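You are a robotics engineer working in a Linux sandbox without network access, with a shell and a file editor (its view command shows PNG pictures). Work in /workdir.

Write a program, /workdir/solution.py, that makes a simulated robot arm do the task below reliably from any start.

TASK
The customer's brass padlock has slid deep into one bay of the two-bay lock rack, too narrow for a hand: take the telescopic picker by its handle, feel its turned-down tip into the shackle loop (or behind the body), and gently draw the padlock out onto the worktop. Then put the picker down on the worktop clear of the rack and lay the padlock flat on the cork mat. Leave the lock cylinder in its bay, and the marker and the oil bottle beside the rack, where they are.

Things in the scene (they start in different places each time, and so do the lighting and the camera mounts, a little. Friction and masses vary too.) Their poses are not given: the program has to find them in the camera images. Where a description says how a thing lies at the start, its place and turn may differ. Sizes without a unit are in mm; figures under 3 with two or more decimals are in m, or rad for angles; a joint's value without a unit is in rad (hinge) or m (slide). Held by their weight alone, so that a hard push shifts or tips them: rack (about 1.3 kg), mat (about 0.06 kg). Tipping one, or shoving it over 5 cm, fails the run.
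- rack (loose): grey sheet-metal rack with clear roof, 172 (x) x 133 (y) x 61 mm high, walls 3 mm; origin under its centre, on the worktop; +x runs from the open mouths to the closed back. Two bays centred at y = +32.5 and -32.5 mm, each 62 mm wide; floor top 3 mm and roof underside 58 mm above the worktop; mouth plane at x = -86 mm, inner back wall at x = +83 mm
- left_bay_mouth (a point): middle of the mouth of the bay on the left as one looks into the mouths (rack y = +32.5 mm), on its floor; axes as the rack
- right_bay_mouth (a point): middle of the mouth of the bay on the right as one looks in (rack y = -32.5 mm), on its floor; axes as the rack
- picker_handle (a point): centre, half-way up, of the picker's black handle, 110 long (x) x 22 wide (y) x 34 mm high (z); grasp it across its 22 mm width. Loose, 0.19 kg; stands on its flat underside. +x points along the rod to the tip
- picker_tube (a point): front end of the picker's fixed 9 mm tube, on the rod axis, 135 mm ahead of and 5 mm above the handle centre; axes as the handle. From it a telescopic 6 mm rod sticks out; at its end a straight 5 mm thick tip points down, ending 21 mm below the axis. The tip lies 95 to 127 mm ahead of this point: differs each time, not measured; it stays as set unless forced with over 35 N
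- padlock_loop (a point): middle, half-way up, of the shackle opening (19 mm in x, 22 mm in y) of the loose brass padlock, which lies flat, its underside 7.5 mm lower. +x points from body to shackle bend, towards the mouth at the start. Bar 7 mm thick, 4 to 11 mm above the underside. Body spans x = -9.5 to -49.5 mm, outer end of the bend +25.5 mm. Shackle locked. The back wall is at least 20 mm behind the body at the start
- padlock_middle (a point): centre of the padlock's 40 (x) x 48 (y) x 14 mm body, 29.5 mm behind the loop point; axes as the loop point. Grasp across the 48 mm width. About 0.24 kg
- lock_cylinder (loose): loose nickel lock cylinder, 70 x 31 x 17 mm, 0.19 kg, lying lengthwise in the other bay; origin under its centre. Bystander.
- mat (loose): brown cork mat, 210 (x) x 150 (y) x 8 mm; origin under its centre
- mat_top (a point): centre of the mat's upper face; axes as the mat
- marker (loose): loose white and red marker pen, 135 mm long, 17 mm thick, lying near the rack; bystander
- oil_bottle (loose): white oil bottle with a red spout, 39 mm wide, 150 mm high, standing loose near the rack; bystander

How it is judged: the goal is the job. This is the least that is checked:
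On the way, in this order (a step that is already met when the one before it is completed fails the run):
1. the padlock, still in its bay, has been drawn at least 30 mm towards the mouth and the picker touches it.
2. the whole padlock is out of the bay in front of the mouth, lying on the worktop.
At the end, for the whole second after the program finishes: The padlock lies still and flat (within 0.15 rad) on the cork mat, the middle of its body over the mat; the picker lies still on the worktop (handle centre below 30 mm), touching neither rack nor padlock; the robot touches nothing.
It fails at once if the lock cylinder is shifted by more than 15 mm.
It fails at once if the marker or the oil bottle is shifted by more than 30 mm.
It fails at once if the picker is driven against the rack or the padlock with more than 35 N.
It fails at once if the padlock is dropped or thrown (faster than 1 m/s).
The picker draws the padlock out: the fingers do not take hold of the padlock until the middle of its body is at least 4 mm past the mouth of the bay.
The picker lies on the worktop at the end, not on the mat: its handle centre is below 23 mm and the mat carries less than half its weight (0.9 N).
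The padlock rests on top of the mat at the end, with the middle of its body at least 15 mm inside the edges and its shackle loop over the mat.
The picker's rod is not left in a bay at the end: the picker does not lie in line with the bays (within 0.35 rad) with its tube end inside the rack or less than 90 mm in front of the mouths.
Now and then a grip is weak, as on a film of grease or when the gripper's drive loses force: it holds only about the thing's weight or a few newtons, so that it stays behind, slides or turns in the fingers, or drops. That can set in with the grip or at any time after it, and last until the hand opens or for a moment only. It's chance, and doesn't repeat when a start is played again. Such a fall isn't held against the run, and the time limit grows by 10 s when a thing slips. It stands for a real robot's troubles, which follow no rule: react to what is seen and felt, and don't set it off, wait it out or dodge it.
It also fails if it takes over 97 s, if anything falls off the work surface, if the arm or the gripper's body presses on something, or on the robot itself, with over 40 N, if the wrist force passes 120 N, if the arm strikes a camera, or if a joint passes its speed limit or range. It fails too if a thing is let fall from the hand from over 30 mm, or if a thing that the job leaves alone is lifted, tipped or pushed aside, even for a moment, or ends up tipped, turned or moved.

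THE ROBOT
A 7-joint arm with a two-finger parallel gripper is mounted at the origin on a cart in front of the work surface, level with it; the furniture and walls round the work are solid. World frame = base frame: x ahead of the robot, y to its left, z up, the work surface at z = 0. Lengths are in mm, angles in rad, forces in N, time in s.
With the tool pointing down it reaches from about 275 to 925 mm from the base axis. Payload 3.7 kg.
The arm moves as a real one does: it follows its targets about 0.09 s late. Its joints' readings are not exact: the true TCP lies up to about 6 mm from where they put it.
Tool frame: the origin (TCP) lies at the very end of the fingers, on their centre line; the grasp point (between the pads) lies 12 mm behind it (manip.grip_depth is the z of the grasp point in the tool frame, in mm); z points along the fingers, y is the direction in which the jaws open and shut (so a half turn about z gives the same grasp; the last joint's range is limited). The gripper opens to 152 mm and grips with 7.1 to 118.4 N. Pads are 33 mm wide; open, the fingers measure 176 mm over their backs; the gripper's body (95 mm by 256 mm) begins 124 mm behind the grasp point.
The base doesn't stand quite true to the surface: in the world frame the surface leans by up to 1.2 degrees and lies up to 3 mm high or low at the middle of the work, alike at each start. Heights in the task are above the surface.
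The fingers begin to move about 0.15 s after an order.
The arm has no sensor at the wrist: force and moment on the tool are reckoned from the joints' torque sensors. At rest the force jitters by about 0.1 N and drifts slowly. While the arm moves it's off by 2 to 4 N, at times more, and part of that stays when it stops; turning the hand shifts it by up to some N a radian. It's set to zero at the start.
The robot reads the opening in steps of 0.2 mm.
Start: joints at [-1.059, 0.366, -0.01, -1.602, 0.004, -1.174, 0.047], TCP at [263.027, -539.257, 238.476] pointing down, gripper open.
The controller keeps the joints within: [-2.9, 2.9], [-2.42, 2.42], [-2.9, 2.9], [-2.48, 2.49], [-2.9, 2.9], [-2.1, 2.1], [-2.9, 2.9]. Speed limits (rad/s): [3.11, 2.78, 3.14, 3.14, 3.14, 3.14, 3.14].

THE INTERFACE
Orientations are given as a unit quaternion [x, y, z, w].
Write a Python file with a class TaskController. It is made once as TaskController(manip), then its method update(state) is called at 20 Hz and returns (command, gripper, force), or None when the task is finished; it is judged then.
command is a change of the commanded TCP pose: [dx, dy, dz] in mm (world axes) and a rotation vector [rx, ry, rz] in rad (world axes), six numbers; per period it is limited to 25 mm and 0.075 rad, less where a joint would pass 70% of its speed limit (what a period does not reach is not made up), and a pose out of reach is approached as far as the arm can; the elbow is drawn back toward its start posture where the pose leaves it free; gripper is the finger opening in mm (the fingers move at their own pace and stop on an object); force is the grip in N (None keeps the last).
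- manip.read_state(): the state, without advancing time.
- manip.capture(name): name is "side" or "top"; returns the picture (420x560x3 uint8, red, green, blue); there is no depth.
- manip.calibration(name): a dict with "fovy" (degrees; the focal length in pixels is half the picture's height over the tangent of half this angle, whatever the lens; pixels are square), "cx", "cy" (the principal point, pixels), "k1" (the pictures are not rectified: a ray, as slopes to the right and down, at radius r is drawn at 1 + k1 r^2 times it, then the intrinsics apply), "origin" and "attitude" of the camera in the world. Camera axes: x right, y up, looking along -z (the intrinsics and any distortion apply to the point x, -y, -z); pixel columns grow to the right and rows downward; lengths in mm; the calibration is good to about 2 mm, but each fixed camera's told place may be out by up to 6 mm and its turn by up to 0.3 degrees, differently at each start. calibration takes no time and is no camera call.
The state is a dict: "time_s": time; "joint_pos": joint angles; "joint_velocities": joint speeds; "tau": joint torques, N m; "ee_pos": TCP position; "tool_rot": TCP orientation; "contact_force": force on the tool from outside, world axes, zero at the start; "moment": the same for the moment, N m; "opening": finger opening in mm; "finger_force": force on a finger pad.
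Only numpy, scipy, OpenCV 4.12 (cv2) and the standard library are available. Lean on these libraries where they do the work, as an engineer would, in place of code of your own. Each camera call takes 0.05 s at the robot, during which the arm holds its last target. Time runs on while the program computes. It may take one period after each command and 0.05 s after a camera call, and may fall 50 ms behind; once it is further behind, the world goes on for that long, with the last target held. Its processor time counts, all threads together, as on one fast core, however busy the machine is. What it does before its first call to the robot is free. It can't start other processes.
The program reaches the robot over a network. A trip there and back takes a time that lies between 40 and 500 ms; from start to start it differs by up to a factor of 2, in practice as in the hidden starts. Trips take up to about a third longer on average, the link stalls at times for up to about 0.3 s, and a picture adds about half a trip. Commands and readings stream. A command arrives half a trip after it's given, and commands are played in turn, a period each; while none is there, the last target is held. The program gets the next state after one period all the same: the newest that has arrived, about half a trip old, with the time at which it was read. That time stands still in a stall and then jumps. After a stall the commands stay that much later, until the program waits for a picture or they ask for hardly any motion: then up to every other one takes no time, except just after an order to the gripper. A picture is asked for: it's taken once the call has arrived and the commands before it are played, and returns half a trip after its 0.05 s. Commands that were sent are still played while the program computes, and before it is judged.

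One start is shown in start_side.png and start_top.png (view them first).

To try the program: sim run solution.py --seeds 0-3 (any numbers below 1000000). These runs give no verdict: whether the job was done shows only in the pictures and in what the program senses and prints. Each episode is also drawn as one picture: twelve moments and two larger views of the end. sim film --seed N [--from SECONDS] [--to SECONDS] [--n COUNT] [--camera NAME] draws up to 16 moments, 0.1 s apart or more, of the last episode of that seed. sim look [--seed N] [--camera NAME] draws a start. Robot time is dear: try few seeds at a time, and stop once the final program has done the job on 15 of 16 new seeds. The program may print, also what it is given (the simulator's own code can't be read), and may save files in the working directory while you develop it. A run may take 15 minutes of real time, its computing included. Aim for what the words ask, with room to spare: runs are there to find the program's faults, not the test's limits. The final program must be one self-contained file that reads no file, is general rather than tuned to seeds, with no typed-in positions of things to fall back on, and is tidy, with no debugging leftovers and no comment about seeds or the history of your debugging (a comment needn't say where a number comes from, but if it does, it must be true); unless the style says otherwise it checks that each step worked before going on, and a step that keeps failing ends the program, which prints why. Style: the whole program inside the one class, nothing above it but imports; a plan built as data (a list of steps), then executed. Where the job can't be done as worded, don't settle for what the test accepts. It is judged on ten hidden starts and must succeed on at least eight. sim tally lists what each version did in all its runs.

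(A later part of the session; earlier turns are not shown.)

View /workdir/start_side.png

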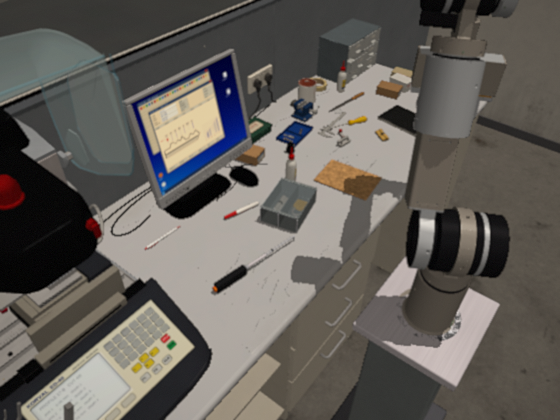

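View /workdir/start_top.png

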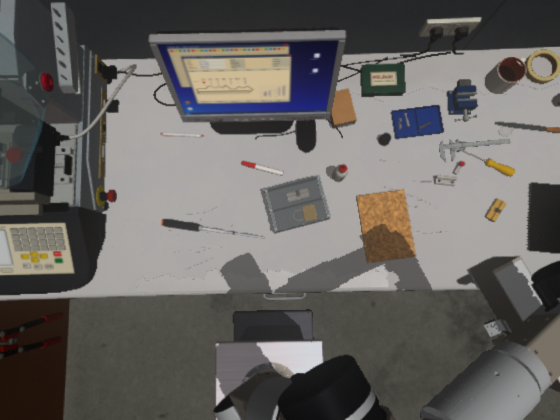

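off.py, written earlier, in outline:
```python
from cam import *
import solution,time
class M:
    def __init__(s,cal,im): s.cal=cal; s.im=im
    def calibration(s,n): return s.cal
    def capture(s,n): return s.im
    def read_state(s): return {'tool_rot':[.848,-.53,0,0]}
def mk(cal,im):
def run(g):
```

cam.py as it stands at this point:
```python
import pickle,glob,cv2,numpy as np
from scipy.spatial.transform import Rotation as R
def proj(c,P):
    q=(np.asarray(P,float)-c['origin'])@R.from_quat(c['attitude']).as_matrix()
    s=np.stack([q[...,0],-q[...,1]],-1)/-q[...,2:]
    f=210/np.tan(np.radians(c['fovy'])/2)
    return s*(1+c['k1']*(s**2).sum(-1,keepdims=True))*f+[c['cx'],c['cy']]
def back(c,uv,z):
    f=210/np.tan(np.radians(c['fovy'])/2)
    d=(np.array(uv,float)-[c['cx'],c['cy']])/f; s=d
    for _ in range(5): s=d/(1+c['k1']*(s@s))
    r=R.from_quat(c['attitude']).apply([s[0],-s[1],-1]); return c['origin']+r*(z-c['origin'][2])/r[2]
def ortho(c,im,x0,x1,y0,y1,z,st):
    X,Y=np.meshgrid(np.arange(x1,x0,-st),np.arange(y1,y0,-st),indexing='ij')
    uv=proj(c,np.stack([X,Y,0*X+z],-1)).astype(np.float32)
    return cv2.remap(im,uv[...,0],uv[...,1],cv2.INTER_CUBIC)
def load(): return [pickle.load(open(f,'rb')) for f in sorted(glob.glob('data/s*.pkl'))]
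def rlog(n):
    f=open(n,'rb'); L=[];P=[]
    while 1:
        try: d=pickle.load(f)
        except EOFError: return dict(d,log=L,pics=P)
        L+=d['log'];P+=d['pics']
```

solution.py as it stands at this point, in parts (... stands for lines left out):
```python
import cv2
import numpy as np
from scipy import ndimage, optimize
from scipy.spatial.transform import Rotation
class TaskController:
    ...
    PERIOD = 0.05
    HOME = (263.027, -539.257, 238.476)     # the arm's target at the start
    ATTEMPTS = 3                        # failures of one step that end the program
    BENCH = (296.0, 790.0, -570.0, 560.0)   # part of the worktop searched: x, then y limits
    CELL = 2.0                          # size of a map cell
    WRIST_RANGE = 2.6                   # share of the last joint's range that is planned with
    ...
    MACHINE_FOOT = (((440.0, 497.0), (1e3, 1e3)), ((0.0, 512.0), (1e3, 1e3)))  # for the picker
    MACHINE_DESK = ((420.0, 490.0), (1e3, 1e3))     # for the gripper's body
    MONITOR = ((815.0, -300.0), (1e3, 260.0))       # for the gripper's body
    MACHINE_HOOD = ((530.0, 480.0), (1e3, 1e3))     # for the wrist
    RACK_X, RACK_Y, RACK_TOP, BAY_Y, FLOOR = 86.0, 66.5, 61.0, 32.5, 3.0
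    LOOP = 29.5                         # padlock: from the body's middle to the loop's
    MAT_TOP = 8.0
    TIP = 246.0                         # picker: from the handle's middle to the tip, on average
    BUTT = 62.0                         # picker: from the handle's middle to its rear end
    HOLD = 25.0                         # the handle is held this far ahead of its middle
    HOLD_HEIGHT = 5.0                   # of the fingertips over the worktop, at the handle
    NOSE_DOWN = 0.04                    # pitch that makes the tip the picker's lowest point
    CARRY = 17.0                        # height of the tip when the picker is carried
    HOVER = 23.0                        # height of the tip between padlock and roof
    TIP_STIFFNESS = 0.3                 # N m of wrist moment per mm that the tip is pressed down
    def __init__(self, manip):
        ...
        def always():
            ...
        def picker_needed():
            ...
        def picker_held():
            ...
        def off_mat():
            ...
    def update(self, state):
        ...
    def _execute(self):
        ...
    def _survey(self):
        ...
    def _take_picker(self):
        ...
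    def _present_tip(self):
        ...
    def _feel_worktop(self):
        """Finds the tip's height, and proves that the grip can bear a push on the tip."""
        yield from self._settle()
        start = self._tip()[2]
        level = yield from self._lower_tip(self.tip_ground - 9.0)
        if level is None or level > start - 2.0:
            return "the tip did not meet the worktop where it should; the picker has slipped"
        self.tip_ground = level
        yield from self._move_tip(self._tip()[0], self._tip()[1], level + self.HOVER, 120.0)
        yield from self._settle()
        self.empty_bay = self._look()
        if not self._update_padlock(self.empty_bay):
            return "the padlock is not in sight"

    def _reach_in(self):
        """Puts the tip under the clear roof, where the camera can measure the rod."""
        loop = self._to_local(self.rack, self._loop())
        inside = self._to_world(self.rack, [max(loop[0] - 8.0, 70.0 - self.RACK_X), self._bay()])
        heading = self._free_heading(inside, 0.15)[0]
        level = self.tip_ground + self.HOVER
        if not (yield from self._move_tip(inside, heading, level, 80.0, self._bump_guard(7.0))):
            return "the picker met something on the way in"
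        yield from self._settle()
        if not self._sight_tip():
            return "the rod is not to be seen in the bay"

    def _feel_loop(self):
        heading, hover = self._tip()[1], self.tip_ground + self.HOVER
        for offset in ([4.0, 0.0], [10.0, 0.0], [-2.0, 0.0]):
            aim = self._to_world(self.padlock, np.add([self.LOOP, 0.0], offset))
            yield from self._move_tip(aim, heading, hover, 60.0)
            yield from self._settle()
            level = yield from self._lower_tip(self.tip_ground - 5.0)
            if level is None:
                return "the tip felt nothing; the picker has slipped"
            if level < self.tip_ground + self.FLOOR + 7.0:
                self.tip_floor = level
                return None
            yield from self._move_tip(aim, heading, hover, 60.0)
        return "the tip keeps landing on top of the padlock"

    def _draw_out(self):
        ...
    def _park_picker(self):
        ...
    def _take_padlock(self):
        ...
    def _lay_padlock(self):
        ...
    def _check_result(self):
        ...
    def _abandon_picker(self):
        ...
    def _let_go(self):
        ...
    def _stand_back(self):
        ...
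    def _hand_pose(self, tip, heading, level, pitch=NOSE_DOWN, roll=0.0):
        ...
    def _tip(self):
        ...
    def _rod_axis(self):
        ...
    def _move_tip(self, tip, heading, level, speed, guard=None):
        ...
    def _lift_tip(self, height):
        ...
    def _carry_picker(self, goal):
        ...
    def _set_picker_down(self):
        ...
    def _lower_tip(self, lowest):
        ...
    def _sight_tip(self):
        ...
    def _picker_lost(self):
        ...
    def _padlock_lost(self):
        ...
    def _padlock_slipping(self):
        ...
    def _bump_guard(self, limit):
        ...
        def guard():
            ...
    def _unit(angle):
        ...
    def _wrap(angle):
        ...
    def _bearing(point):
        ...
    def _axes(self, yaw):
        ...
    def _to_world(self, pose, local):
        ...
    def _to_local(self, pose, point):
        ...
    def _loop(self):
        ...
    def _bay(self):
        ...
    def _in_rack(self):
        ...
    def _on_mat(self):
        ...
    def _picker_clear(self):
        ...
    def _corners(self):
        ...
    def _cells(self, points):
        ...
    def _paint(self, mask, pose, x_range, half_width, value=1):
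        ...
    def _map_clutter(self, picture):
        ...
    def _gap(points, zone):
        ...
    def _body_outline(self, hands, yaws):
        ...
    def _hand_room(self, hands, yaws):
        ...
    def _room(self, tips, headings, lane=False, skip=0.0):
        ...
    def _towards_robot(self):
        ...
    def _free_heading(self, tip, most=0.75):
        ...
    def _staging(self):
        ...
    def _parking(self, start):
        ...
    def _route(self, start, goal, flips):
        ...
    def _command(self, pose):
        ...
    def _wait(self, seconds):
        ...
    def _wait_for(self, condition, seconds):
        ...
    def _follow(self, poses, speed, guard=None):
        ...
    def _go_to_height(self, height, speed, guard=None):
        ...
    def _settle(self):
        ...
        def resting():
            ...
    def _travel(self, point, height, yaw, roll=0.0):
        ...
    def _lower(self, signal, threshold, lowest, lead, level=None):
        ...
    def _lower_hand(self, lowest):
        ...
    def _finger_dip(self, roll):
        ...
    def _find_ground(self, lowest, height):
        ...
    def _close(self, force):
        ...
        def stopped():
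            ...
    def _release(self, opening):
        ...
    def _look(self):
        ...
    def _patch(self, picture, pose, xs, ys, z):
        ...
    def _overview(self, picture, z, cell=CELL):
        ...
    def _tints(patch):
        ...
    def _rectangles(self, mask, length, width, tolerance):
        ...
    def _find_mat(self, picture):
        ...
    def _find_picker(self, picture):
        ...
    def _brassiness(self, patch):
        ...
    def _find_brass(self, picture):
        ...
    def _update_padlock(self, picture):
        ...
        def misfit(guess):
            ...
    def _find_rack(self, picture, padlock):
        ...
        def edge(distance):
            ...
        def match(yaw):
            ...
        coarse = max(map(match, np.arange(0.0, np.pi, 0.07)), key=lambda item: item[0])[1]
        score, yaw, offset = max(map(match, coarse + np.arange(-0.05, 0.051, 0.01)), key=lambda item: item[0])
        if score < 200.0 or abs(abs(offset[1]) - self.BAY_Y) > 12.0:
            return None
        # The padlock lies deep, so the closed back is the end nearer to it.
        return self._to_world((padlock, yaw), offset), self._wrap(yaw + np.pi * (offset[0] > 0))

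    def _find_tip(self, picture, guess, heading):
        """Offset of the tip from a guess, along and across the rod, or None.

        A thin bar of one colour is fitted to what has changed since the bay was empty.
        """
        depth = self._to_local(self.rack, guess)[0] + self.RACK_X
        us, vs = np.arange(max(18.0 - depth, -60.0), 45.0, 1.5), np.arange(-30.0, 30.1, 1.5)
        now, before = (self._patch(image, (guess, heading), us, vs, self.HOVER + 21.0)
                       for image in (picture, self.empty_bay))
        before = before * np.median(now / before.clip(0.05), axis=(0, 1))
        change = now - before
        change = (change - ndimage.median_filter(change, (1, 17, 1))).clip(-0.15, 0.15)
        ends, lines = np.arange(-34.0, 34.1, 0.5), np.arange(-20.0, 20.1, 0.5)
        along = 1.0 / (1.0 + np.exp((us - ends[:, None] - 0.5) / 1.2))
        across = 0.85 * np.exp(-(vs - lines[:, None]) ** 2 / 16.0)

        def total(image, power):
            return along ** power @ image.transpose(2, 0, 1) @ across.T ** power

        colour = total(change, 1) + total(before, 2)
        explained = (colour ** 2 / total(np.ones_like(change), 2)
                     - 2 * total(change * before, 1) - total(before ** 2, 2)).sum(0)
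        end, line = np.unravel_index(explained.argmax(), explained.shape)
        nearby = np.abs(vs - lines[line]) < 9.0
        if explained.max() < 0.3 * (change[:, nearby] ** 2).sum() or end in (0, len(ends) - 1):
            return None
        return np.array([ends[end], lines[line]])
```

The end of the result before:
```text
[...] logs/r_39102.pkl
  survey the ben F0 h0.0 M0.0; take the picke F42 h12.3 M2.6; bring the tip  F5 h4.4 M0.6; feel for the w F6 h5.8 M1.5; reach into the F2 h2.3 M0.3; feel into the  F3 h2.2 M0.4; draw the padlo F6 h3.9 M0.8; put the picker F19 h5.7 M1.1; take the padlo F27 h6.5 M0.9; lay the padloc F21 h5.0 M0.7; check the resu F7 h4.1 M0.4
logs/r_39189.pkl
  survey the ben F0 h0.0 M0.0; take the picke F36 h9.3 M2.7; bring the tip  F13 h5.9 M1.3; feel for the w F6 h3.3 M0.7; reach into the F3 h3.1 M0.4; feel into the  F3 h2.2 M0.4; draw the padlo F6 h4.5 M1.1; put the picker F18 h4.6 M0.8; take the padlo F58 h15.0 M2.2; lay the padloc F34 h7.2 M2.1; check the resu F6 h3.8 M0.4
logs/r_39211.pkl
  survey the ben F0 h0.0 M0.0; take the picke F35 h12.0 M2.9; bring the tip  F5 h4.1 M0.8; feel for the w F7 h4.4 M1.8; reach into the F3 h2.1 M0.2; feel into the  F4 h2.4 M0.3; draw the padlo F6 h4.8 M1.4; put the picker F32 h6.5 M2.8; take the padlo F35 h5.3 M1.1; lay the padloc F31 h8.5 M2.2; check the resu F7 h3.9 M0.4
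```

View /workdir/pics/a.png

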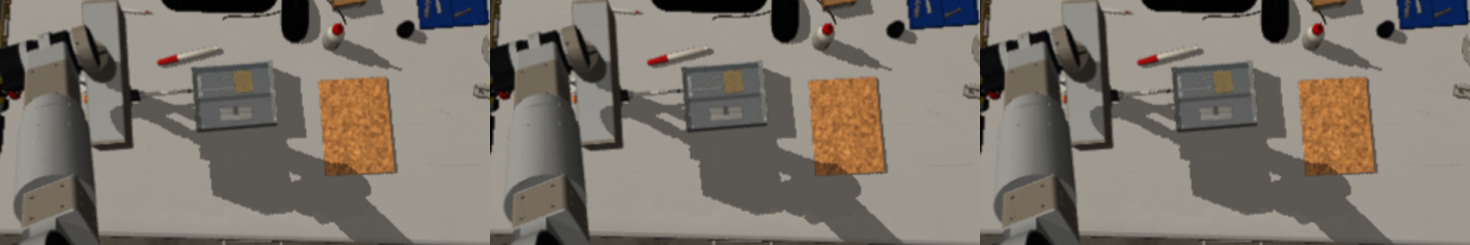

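```bash
cd /workdir; mkdir -p keep; cp logs/r_* keep/; cat > tip.py <<'E'
from off import *
import sys,solution
rows=[]
for f in sys.argv[1:]:
    d=rlog(f); P=d['pics']; c,m=mk(d['cal'],P[0][2]); run(c._survey())
    for i,p in enumerate(P):
        if p[0][:5]!='reach' or P[i-1][0][:5]=='reach': continue
        m.im=P[i-1][2]; c.empty_bay=c._look(); m.im=p[2]; pic=c._look()
        l=[l for l in d['log'] if l['time_s']<=p[1]][-1]; h=l['q'][3]+l['flip']; g=l['ee_pos'][:2]+221*c._unit(h)
        c.dbg=None; e=c._find_tip(pic,g,h); print(f,e,c.dbg)
        us,vs=np.arange(-100,60,.4),np.arange(-40,40,.4)
        a,b=(c._patch(x,(g,h),us,vs,44.).transpose(1,0,2)[...,::-1] for x in(c.empty_bay,pic))
        o=[(a*250).clip(0,255).astype(np.uint8),(b*250).clip(0,255).astype(np.uint8),(128+(b-a)*800).clip(0,255).astype(np.uint8)]
        o=np.hstack(o).copy()
        if e is not None: cv2.circle(o,(int(800+(e[0]+100)/.4),int((e[1]+40)/.4)),3,(0,0,255),1)
        rows.append(o)
cv2.imwrite('pics/a.png',np.vstack(rows))
E
python3 tip.py keep/r_*
```

View /workdir/pics/a.png

```text
keep/r_36658.pkl None None
keep/r_36658.pkl None None
keep/r_36658.pkl None None
keep/r_39102.pkl [ 9.5 -1.5] None
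keep/r_39189.pkl [18.5 -8. ] None
keep/r_39211.pkl [-3.  0.] None
```

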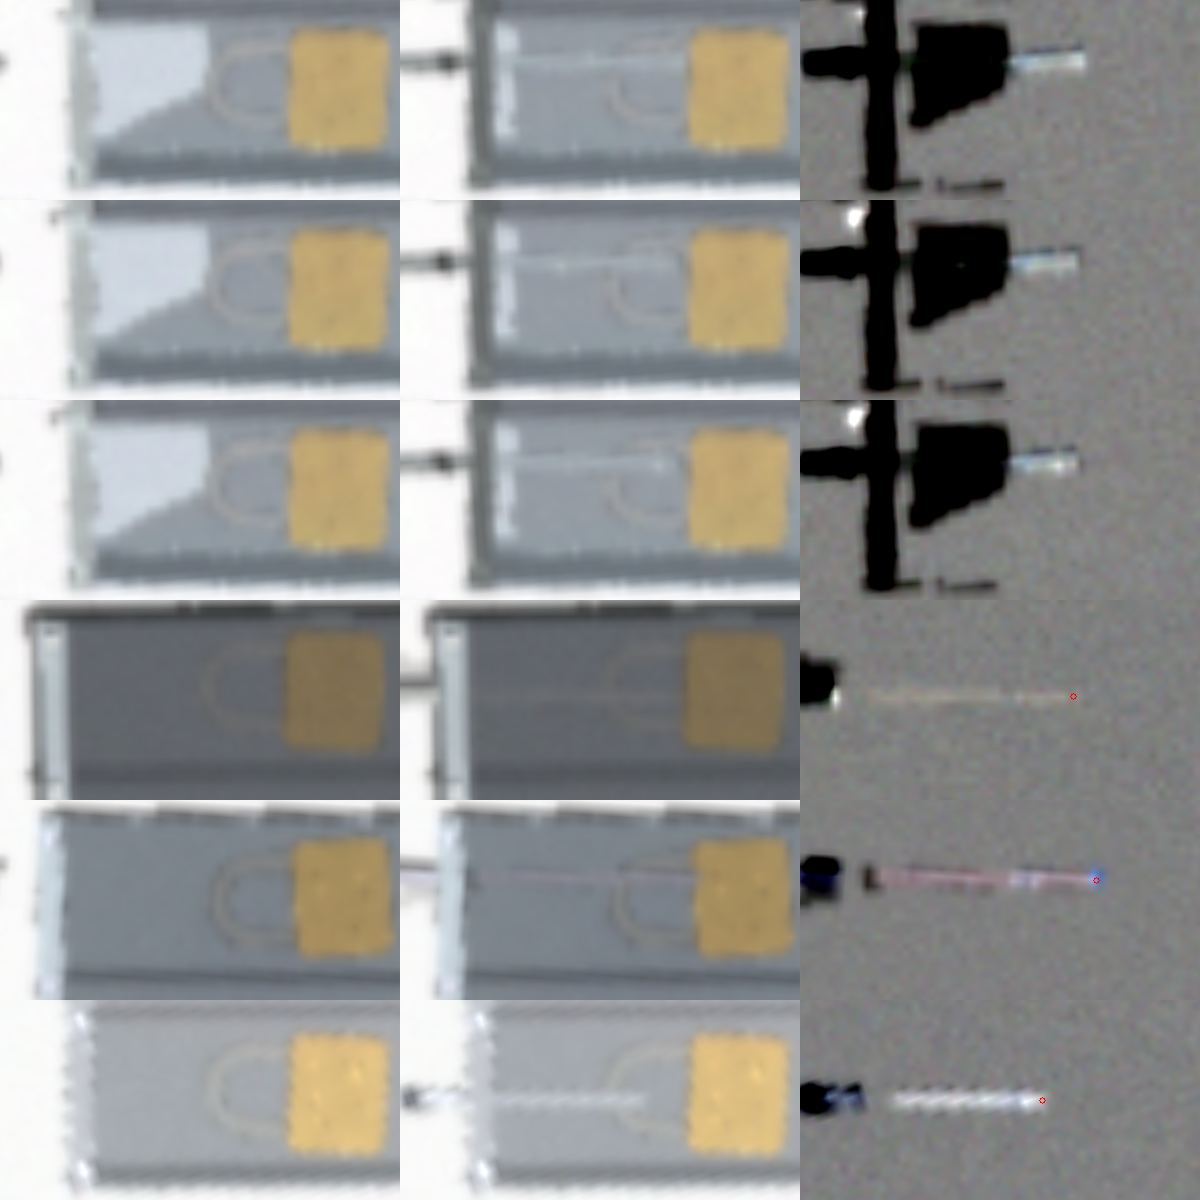

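```bash
cd /workdir; python3 - <<'E'
s=open('/workdir/solution.py').read()
def rep(a,b,n=1):
    global s
    assert s.count(a)==n,(a,s.count(a))
    s=s.replace(a,b)
a=s.index("    def _find_tip")
s=s[:a]+'''    def _find_tip(self, picture, guess, heading):
        """Offset of the tip from a guess, along and across the rod, or None.

        The rod is the thin line that has appeared since the bay was empty. Rows in which
        the light has changed as well count for less.
        """
        depth = self._to_local(self.rack, guess)[0] + self.RACK_X
        us, vs = np.arange(max(18.0 - depth, -70.0), 42.0), np.arange(-30.0, 31.0)
        now, before = (self._patch(image, (guess, heading), us, vs, self.HOVER + 21.0)
                       for image in (picture, self.empty_bay))
        change = now - before * np.median(now / before.clip(0.05), axis=(0, 1))
        light = ndimage.median_filter(change, (1, 21, 1))
        line = np.linalg.norm(ndimage.gaussian_filter(change - light, (1.2, 1.8, 0)), axis=2)
        relit = ndimage.maximum_filter1d(np.abs(light[:, 12:-12]).max((1, 2)), 7)
        weight = np.where(relit > 0.04, 0.25, 1.0)[:, None]
        evidence = np.cumsum(weight * (np.minimum(line / (4.0 * np.median(line)), 1.0) - 0.5), axis=0)
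        evidence[:, np.abs(vs) > 20.0] = 0.0
        row, column = np.unravel_index(evidence.argmax(), evidence.shape)
        if evidence.max() < 6.0 or abs(us[row]) > 36.0:
            return None
        near = slice(column - 7, column + 8)
        section = np.median(line[max(row - 22, 0):row, near], axis=0) ** 3
        across = section @ vs[near] / section.sum()
        last = line[max(row - 8, 0):row + 6, int(round(across - vs[0]))]
        end = max(row - 8, 0) + np.flatnonzero(last > 0.5 * last.max())[-1]
        return np.array([us[end] - 1.0, across])
'''
rep('''        yield from self._settle()
        start = self._tip()[2]
        level = yield from self._lower_tip(self.tip_ground - 9.0)
        if level is None or level > start - 2.0:
            return "the tip did not meet the worktop where it should; the picker has slipped"
        self.tip_ground = level
        yield from self._move_tip(self._tip()[0], self._tip()[1], level + self.HOVER, 120.0)
        yield from self._settle()
''','''        yield from self._settle()
        tip, heading, _ = self._tip()
        for _ in range(2):
            start, width = self._tip()[2], self.state["opening"]
            level = yield from self._lower_tip(self.tip_ground - 9.0)
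            if level is None or level > start - 2.0:
                return "the tip did not meet the worktop where it should; the picker has slipped"
            self.tip_ground = level
            yield from self._move_tip(tip, heading, level + self.HOVER, 120.0)
            yield from self._settle()
            if abs(self.state["opening"] - width) < 1.0:    # else the push has reseated the handle
                break
''')
rep('''        inside = self._to_world(self.rack, [max(loop[0] - 8.0, 70.0 - self.RACK_X), self._bay()])
        heading = self._free_heading(inside, 0.15)[0]
        level = self.tip_ground + self.HOVER
        if not (yield from self._move_tip(inside, heading, level, 80.0, self._bump_guard(7.0))):
            return "the picker met something on the way in"
        yield from self._settle()
        if not self._sight_tip():
            return "the rod is not to be seen in the bay"
''','''        level = self.tip_ground + self.HOVER
        for deeper in (0.0, 18.0):
            inside = self._to_world(self.rack, [max(loop[0] - 5.0, 75.0 - self.RACK_X) + deeper, self._bay()])
            heading = self._free_heading(inside, 0.15)[0]
            if not (yield from self._move_tip(inside, heading, level, 80.0, self._bump_guard(7.0))):
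                return "the picker met something on the way in"
            yield from self._settle()
            if self._sight_tip():
                return None
        return "the rod is not to be seen in the bay"
''')
rep('''                self.tip_floor = level
''','''                self.tip_floor = level
                self.tip_ground = min(self.tip_ground, level - self.FLOOR)
''')
open('/workdir/solution.py','w').write(s)
E
cp solution.py /tmp/s.py; sed -i 's/        if evidence.max() < 6.0/        self.dbg=(evidence.max(),us[row],np.median(line))\n&/' solution.py; python3 tip.py keep/r_*; cp /tmp/s.py solution.py; python3 off.py | tail -3
python3 - <<'E'
from cam import *
np.set_printoptions(precision=1,suppress=True,linewidth=200)
L=rlog('keep/r_39189.pkl')['log']; F=np.array([np.linalg.norm(l['contact_force']) for l in L]); i=F.argmax()
for l in L[i-16:i+40:2]: print(l['tag'],'%.2f'%l['time_s'],l['q'][2].round(1),l['ee_pos']-l['q'][:3],l['contact_force'],l['finger_force'],l['opening'])
L=rlog('keep/r_39211.pkl')['log']
for l in [l for l in L if l['tag'][:3]=='put'][::6]: print(l['tag'],'%.2f'%l['time_s'],l['q'][2:5]*[1,1,100],l['ee_pos']-l['q'][:3],l['contact_force'],l['moment'],l['opening'])
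E
```

View /workdir/pics/film_27_127.png

```text
keep/r_36658.pkl [ 12.85 -14.35] (np.float64(19.699702948331833), np.float64(16.847818780513492), np.float32(0.0037158888))
keep/r_36658.pkl [  8.88 -14.87] (np.float64(17.930177494883537), np.float64(13.882503136428483), np.float32(0.0033589744))
keep/r_36658.pkl [ 14.93 -13.89] (np.float64(18.16599263995886), np.float64(18.932113311714346), np.float32(0.0037553515))
keep/r_39102.pkl [10.01 -1.15] (np.float64(38.817365765571594), np.float64(14.005504582888136), np.float32(0.0028425828))
keep/r_39189.pkl [19.5  -8.48] (np.float64(45.458153784275055), np.float64(24.501023789718545), np.float32(0.002367941))
keep/r_39211.pkl [-4.51 -0.04] (np.float64(28.187716722488403), np.float64(1.4928778583579998), np.float32(0.0029957949))
in [5.06 1.66] in2 [7.06 3.23] ltouch [1.06 1.52] True [-88.42 -30.59] 0.038439337219542846
in [-3.73 -1.11] in2 [-3.73 -1.81] ltouch [-6.73 -5.79] True [-89.   -38.08] 0.09351927884088962
in [ 2.89 -2.28] in2 [13.89 -2.85] ltouch [ 2.89 -4.77] True [-88.99 -30.95] 0.03178462888180178
take the padlock 36.25 -2.7 [-0.1 -0.   1.8] [ 0.8  2.7 -0.2] 0.0 68.056
take the padlock 36.34 -3.2 [-0.2 -0.   1.9] [0.6 2.7 0.2] 0.0 68.056
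take the padlock 36.45 -3.4 [-0.1 -0.   1.9] [0.9 2.6 0.2] 0.0 68.056
take the padlock 36.54 -3.6 [0.1 0.  1.9] [0.6 2.5 0.2] 0.0 68.056
take the padlock 36.63 -4.3 [0.2 0.1 1.9] [0.3 2.6 3.6] 1.8513047159649432 68.056
take the padlock 36.74 -1.1 [ 0.3  0.  -1.6] [-6.1  5.1 35.8] 17.648642510175705 67.868
take the padlock 36.84 2.8 [ 0.3  0.  -5.4] [-8.4  5.3 42. ] 20.734800025820732 67.868
take the padlock 36.94 6.8 [ 0.3  0.  -9.5] [-10.8   5.3  49.2] 24.313180278986692 67.868
take the padlock 37.04 8.4 [  0.3   0.  -11.1] [-13.2   6.6  55.1] 27.314042234793305 67.868
take the padlock 37.14 8.4 [  0.3   0.  -11.1] [-8.7  9.4 49.4] 24.6998929255642 67.868
take the padlock 37.25 8.4 [ -0.5  -0.5 -10.3] [ 1.2  1.5 -0.3] 0.0 68.056
take the padlock 37.27 8.4 [ -0.9  -0.6 -10. ] [ 0.6  3.2 -0.2] 0.0 68.056
take the padlock 37.27 8.4 [ -0.9  -0.6 -10. ] [ 0.6  3.2 -0.2] 0.0 68.056
take the padlock 37.54 7.1 [-2.8 -1.  -1.5] [ 0.9  2.6 -0.8] 0.0 68.056
take the padlock 37.65 3.4 [-2.6 -1.   3.2] [ 0.9  2.7 -0.9] 0.0 68.056
take the padlock 37.74 0.2 [-2.5 -1.   6.8] [ 0.8  2.4 -1.2] 0.0 68.056
take the padlock 37.84 -0.6 [-2.3 -0.9  7.9] [ 1.   2.2 -1.5] 0.0 68.056
take the padlock 37.95 -0.6 [-2.3 -0.6  7.8] [ 0.9  1.8 -1.7] 0.0 68.056
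take the padlock 38.05 -0.6 [0.  0.2 7.5] [1.  2.3 0.1] 0.0 68.056
take the padlock 38.14 -0.6 [2.2 0.7 5.3] [0.6 1.7 0.8] 0.0 68.056
take the padlock 38.25 -0.6 [2.1 0.8 2.7] [0.8 0.7 0.6] 0.0 68.056
take the padlock 38.34 -0.6 [2.  0.8 1.8] [0.9 0.8 1.1] 0.0 68.056
take the padlock 38.44 -0.6 [2.1 1.  1.3] [1.  1.3 1.1] 0.0 68.056
take the padlock 38.54 -0.6 [2.3 0.7 1.1] [1.1 1.  0.6] 0.0 68.056
take the padlock 38.65 -0.6 [2.3 0.7 0.9] [1.2 0.9 0.8] 0.0 64.29599999999999
take the padlock 38.74 -0.6 [2.4 0.8 0.8] [1.1 0.8 0.6] 51.8818473815918 47.751999999999995
take the padlock 38.83 -0.6 [2.4 0.7 0.8] [ 1.2  3.  13.3] 49.9943608045578 47.751999999999995
take the padlock 38.95 0.0 [2.4 0.7 0.2] [-0.1  3.2 19.5] 50.00357151031494 47.751999999999995
put the picker down 26.95 [40.3 -1.3  4. ] [-1.9  1.9  0.3] [ 0.8 -0.  -2.1] [-0.1  0.  -0.1] 21.62
put the picker down 27.56 [40.3 -1.3  4. ] [-37.4   9.    2.6] [-2.1  1.8 -2. ] [-0.1  0.3 -0. ] 21.62
put the picker down 27.87 [40.3 -1.3  4. ] [-41.    7.2   2.3] [ 0.1 -0.8 -2. ] [-0.1 -0.  -0. ] 21.62
put the picker down 28.17 [40.3 -1.3  4. ] [-40.8   6.1   2.2] [-1.2 -0.4 -1.5] [-0.  -0.1  0.1] 21.62
put the picker down 28.46 [40.3 -1.3  4. ] [  9.6 -13.3   2.1] [ 2.1 -1.4 -2.2] [-0.1 -0.3  0. ] 21.62
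put the picker down 28.77 [40.3 -1.3  4. ] [ 43.9 -27.1  -3.7] [ 0.9 -1.2 -3.5] [-0.1 -0.  -0.1] 21.62
put the picker down 28.95 [40.3 -1.3  4. ] [ 37.  -18.5  -1. ] [ 0.7 -0.3 -2.2] [-0.   0.  -0.1] 21.62
put the picker down 29.36 [24.3 -1.3  0.6] [ 3.2 -2.4 15.1] [ 1.  -0.7 -2.9] [-0.1  0.2 -0.2] 21.62
put the picker down 29.67 [10.3 -1.3 -2.4] [ 1.4  2.3 26.1] [ 0.4 -1.  -0.7] [-0.1 -0.1  0. ] 21.62
put the picker down 29.97 [10.3 -1.3 -2.4] [-2.9 -0.7 -0.9] [-0.4  0.6  0.6] [ 0.2  0.  -0. ] 21.62
put the picker down 30.25 [10.3 -1.3 -2.4] [-2.9 -0.9 -1.5] [-3.2  0.5 17.5] [1.4 1.6 0.2] 21.62
put the picker down 30.57 [10.3 -1.3 -2.4] [-2.2 -1.  -1.5] [-3.7  2.9 16.7] [2.1 1.5 0.2] 21.62
put the picker down 30.87 [ 8.8 -1.3 -2.4] [-1.5 -1.3  0.1] [-3.1  3.5 16.2] [2.3 1.4 0.1] 21.62
put the picker down 31.17 [ 6.9 -1.3 -2.4] [-0.6 -1.2  2. ] [-4.3 -0.1 17.9] [1.3 1.9 0.2] 21.62
put the picker down 31.46 [ 6.6 -1.3 -2.4] [ 0.3 -0.9  2.4] [-3.1 -3.2 18.8] [0.5 1.6 0.2] 21.62
put the picker down 31.77 [ 6.2 -1.3 -2.4] [ 0.4 -0.8  2.8] [-2.1 -4.5 19.7] [0.2 1.3 0.2] 21.62
put the picker down 32.07 [ 5.8 -1.3 -2.4] [ 1.  -0.2  3.2] [-0.9 -5.6 20.9] [0.1 1.  0.2] 21.62
put the picker down 32.37 [ 5.5 -1.3 -2.4] [ 1.1 -0.1  3.5] [ 0.4 -6.5 21.6] [-0.   0.7  0.1] 21.62
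put the picker down 32.67 [ 5.1 -1.3 -2.4] [1.6 1.1 3.8] [ 1.3 -4.9 20.4] [0.1 0.5 0. ] 21.62
put the picker down 32.97 [ 4.8 -1.3 -2.4] [1.8 1.8 4.1] [ 0.4 -3.6 20.6] [0.5 0.6 0.1] 21.62
put the picker down 33.27 [ 4.4 -1.3 -2.4] [1.9 1.8 4.4] [-0.5 -3.5 22. ] [0.7 1.  0.1] 21.62
put the picker down 33.57 [ 4.  -1.3 -2.4] [2.1 1.4 3.8] [ 0.2 -5.  22. ] [0.4 0.7 0.1] 21.62
put the picker down 33.87 [ 3.7 -1.3 -2.4] [2.1 1.2 3.9] [-0.7 -3.6 23.5] [0.7 0.9 0.1] 21.62
put the picker down 34.16 [ 3.3 -1.3 -2.4] [2.3 1.2 4. ] [ 0.5 -4.8 24.1] [0.3 0.8 0.1] 21.62
put the picker down 34.47 [ 3.  -1.3 -2.4] [2.6 1.4 4.1] [-0.4 -5.1 24.8] [0.2 0.9 0.1] 21.62
put the picker down 34.77 [ 2.6 -1.3 -2.4] [2.6 1.4 4.4] [-0.5 -4.9 27.9] [0.2 0.9 0.1] 21.62
put the picker down 35.08 [ 7.8 -1.3 -2.4] [ 2.7  1.4 -0.9] [-0.  -1.6 18.9] [0.1 0.3 0.1] 21.807999999999996
put the picker down 35.37 [20.9 -1.3 -2.4] [  1.    2.6 -14.5] [ 1.4  0.1 -0.3] [ 0.2  0.  -0.1] 56.024
```

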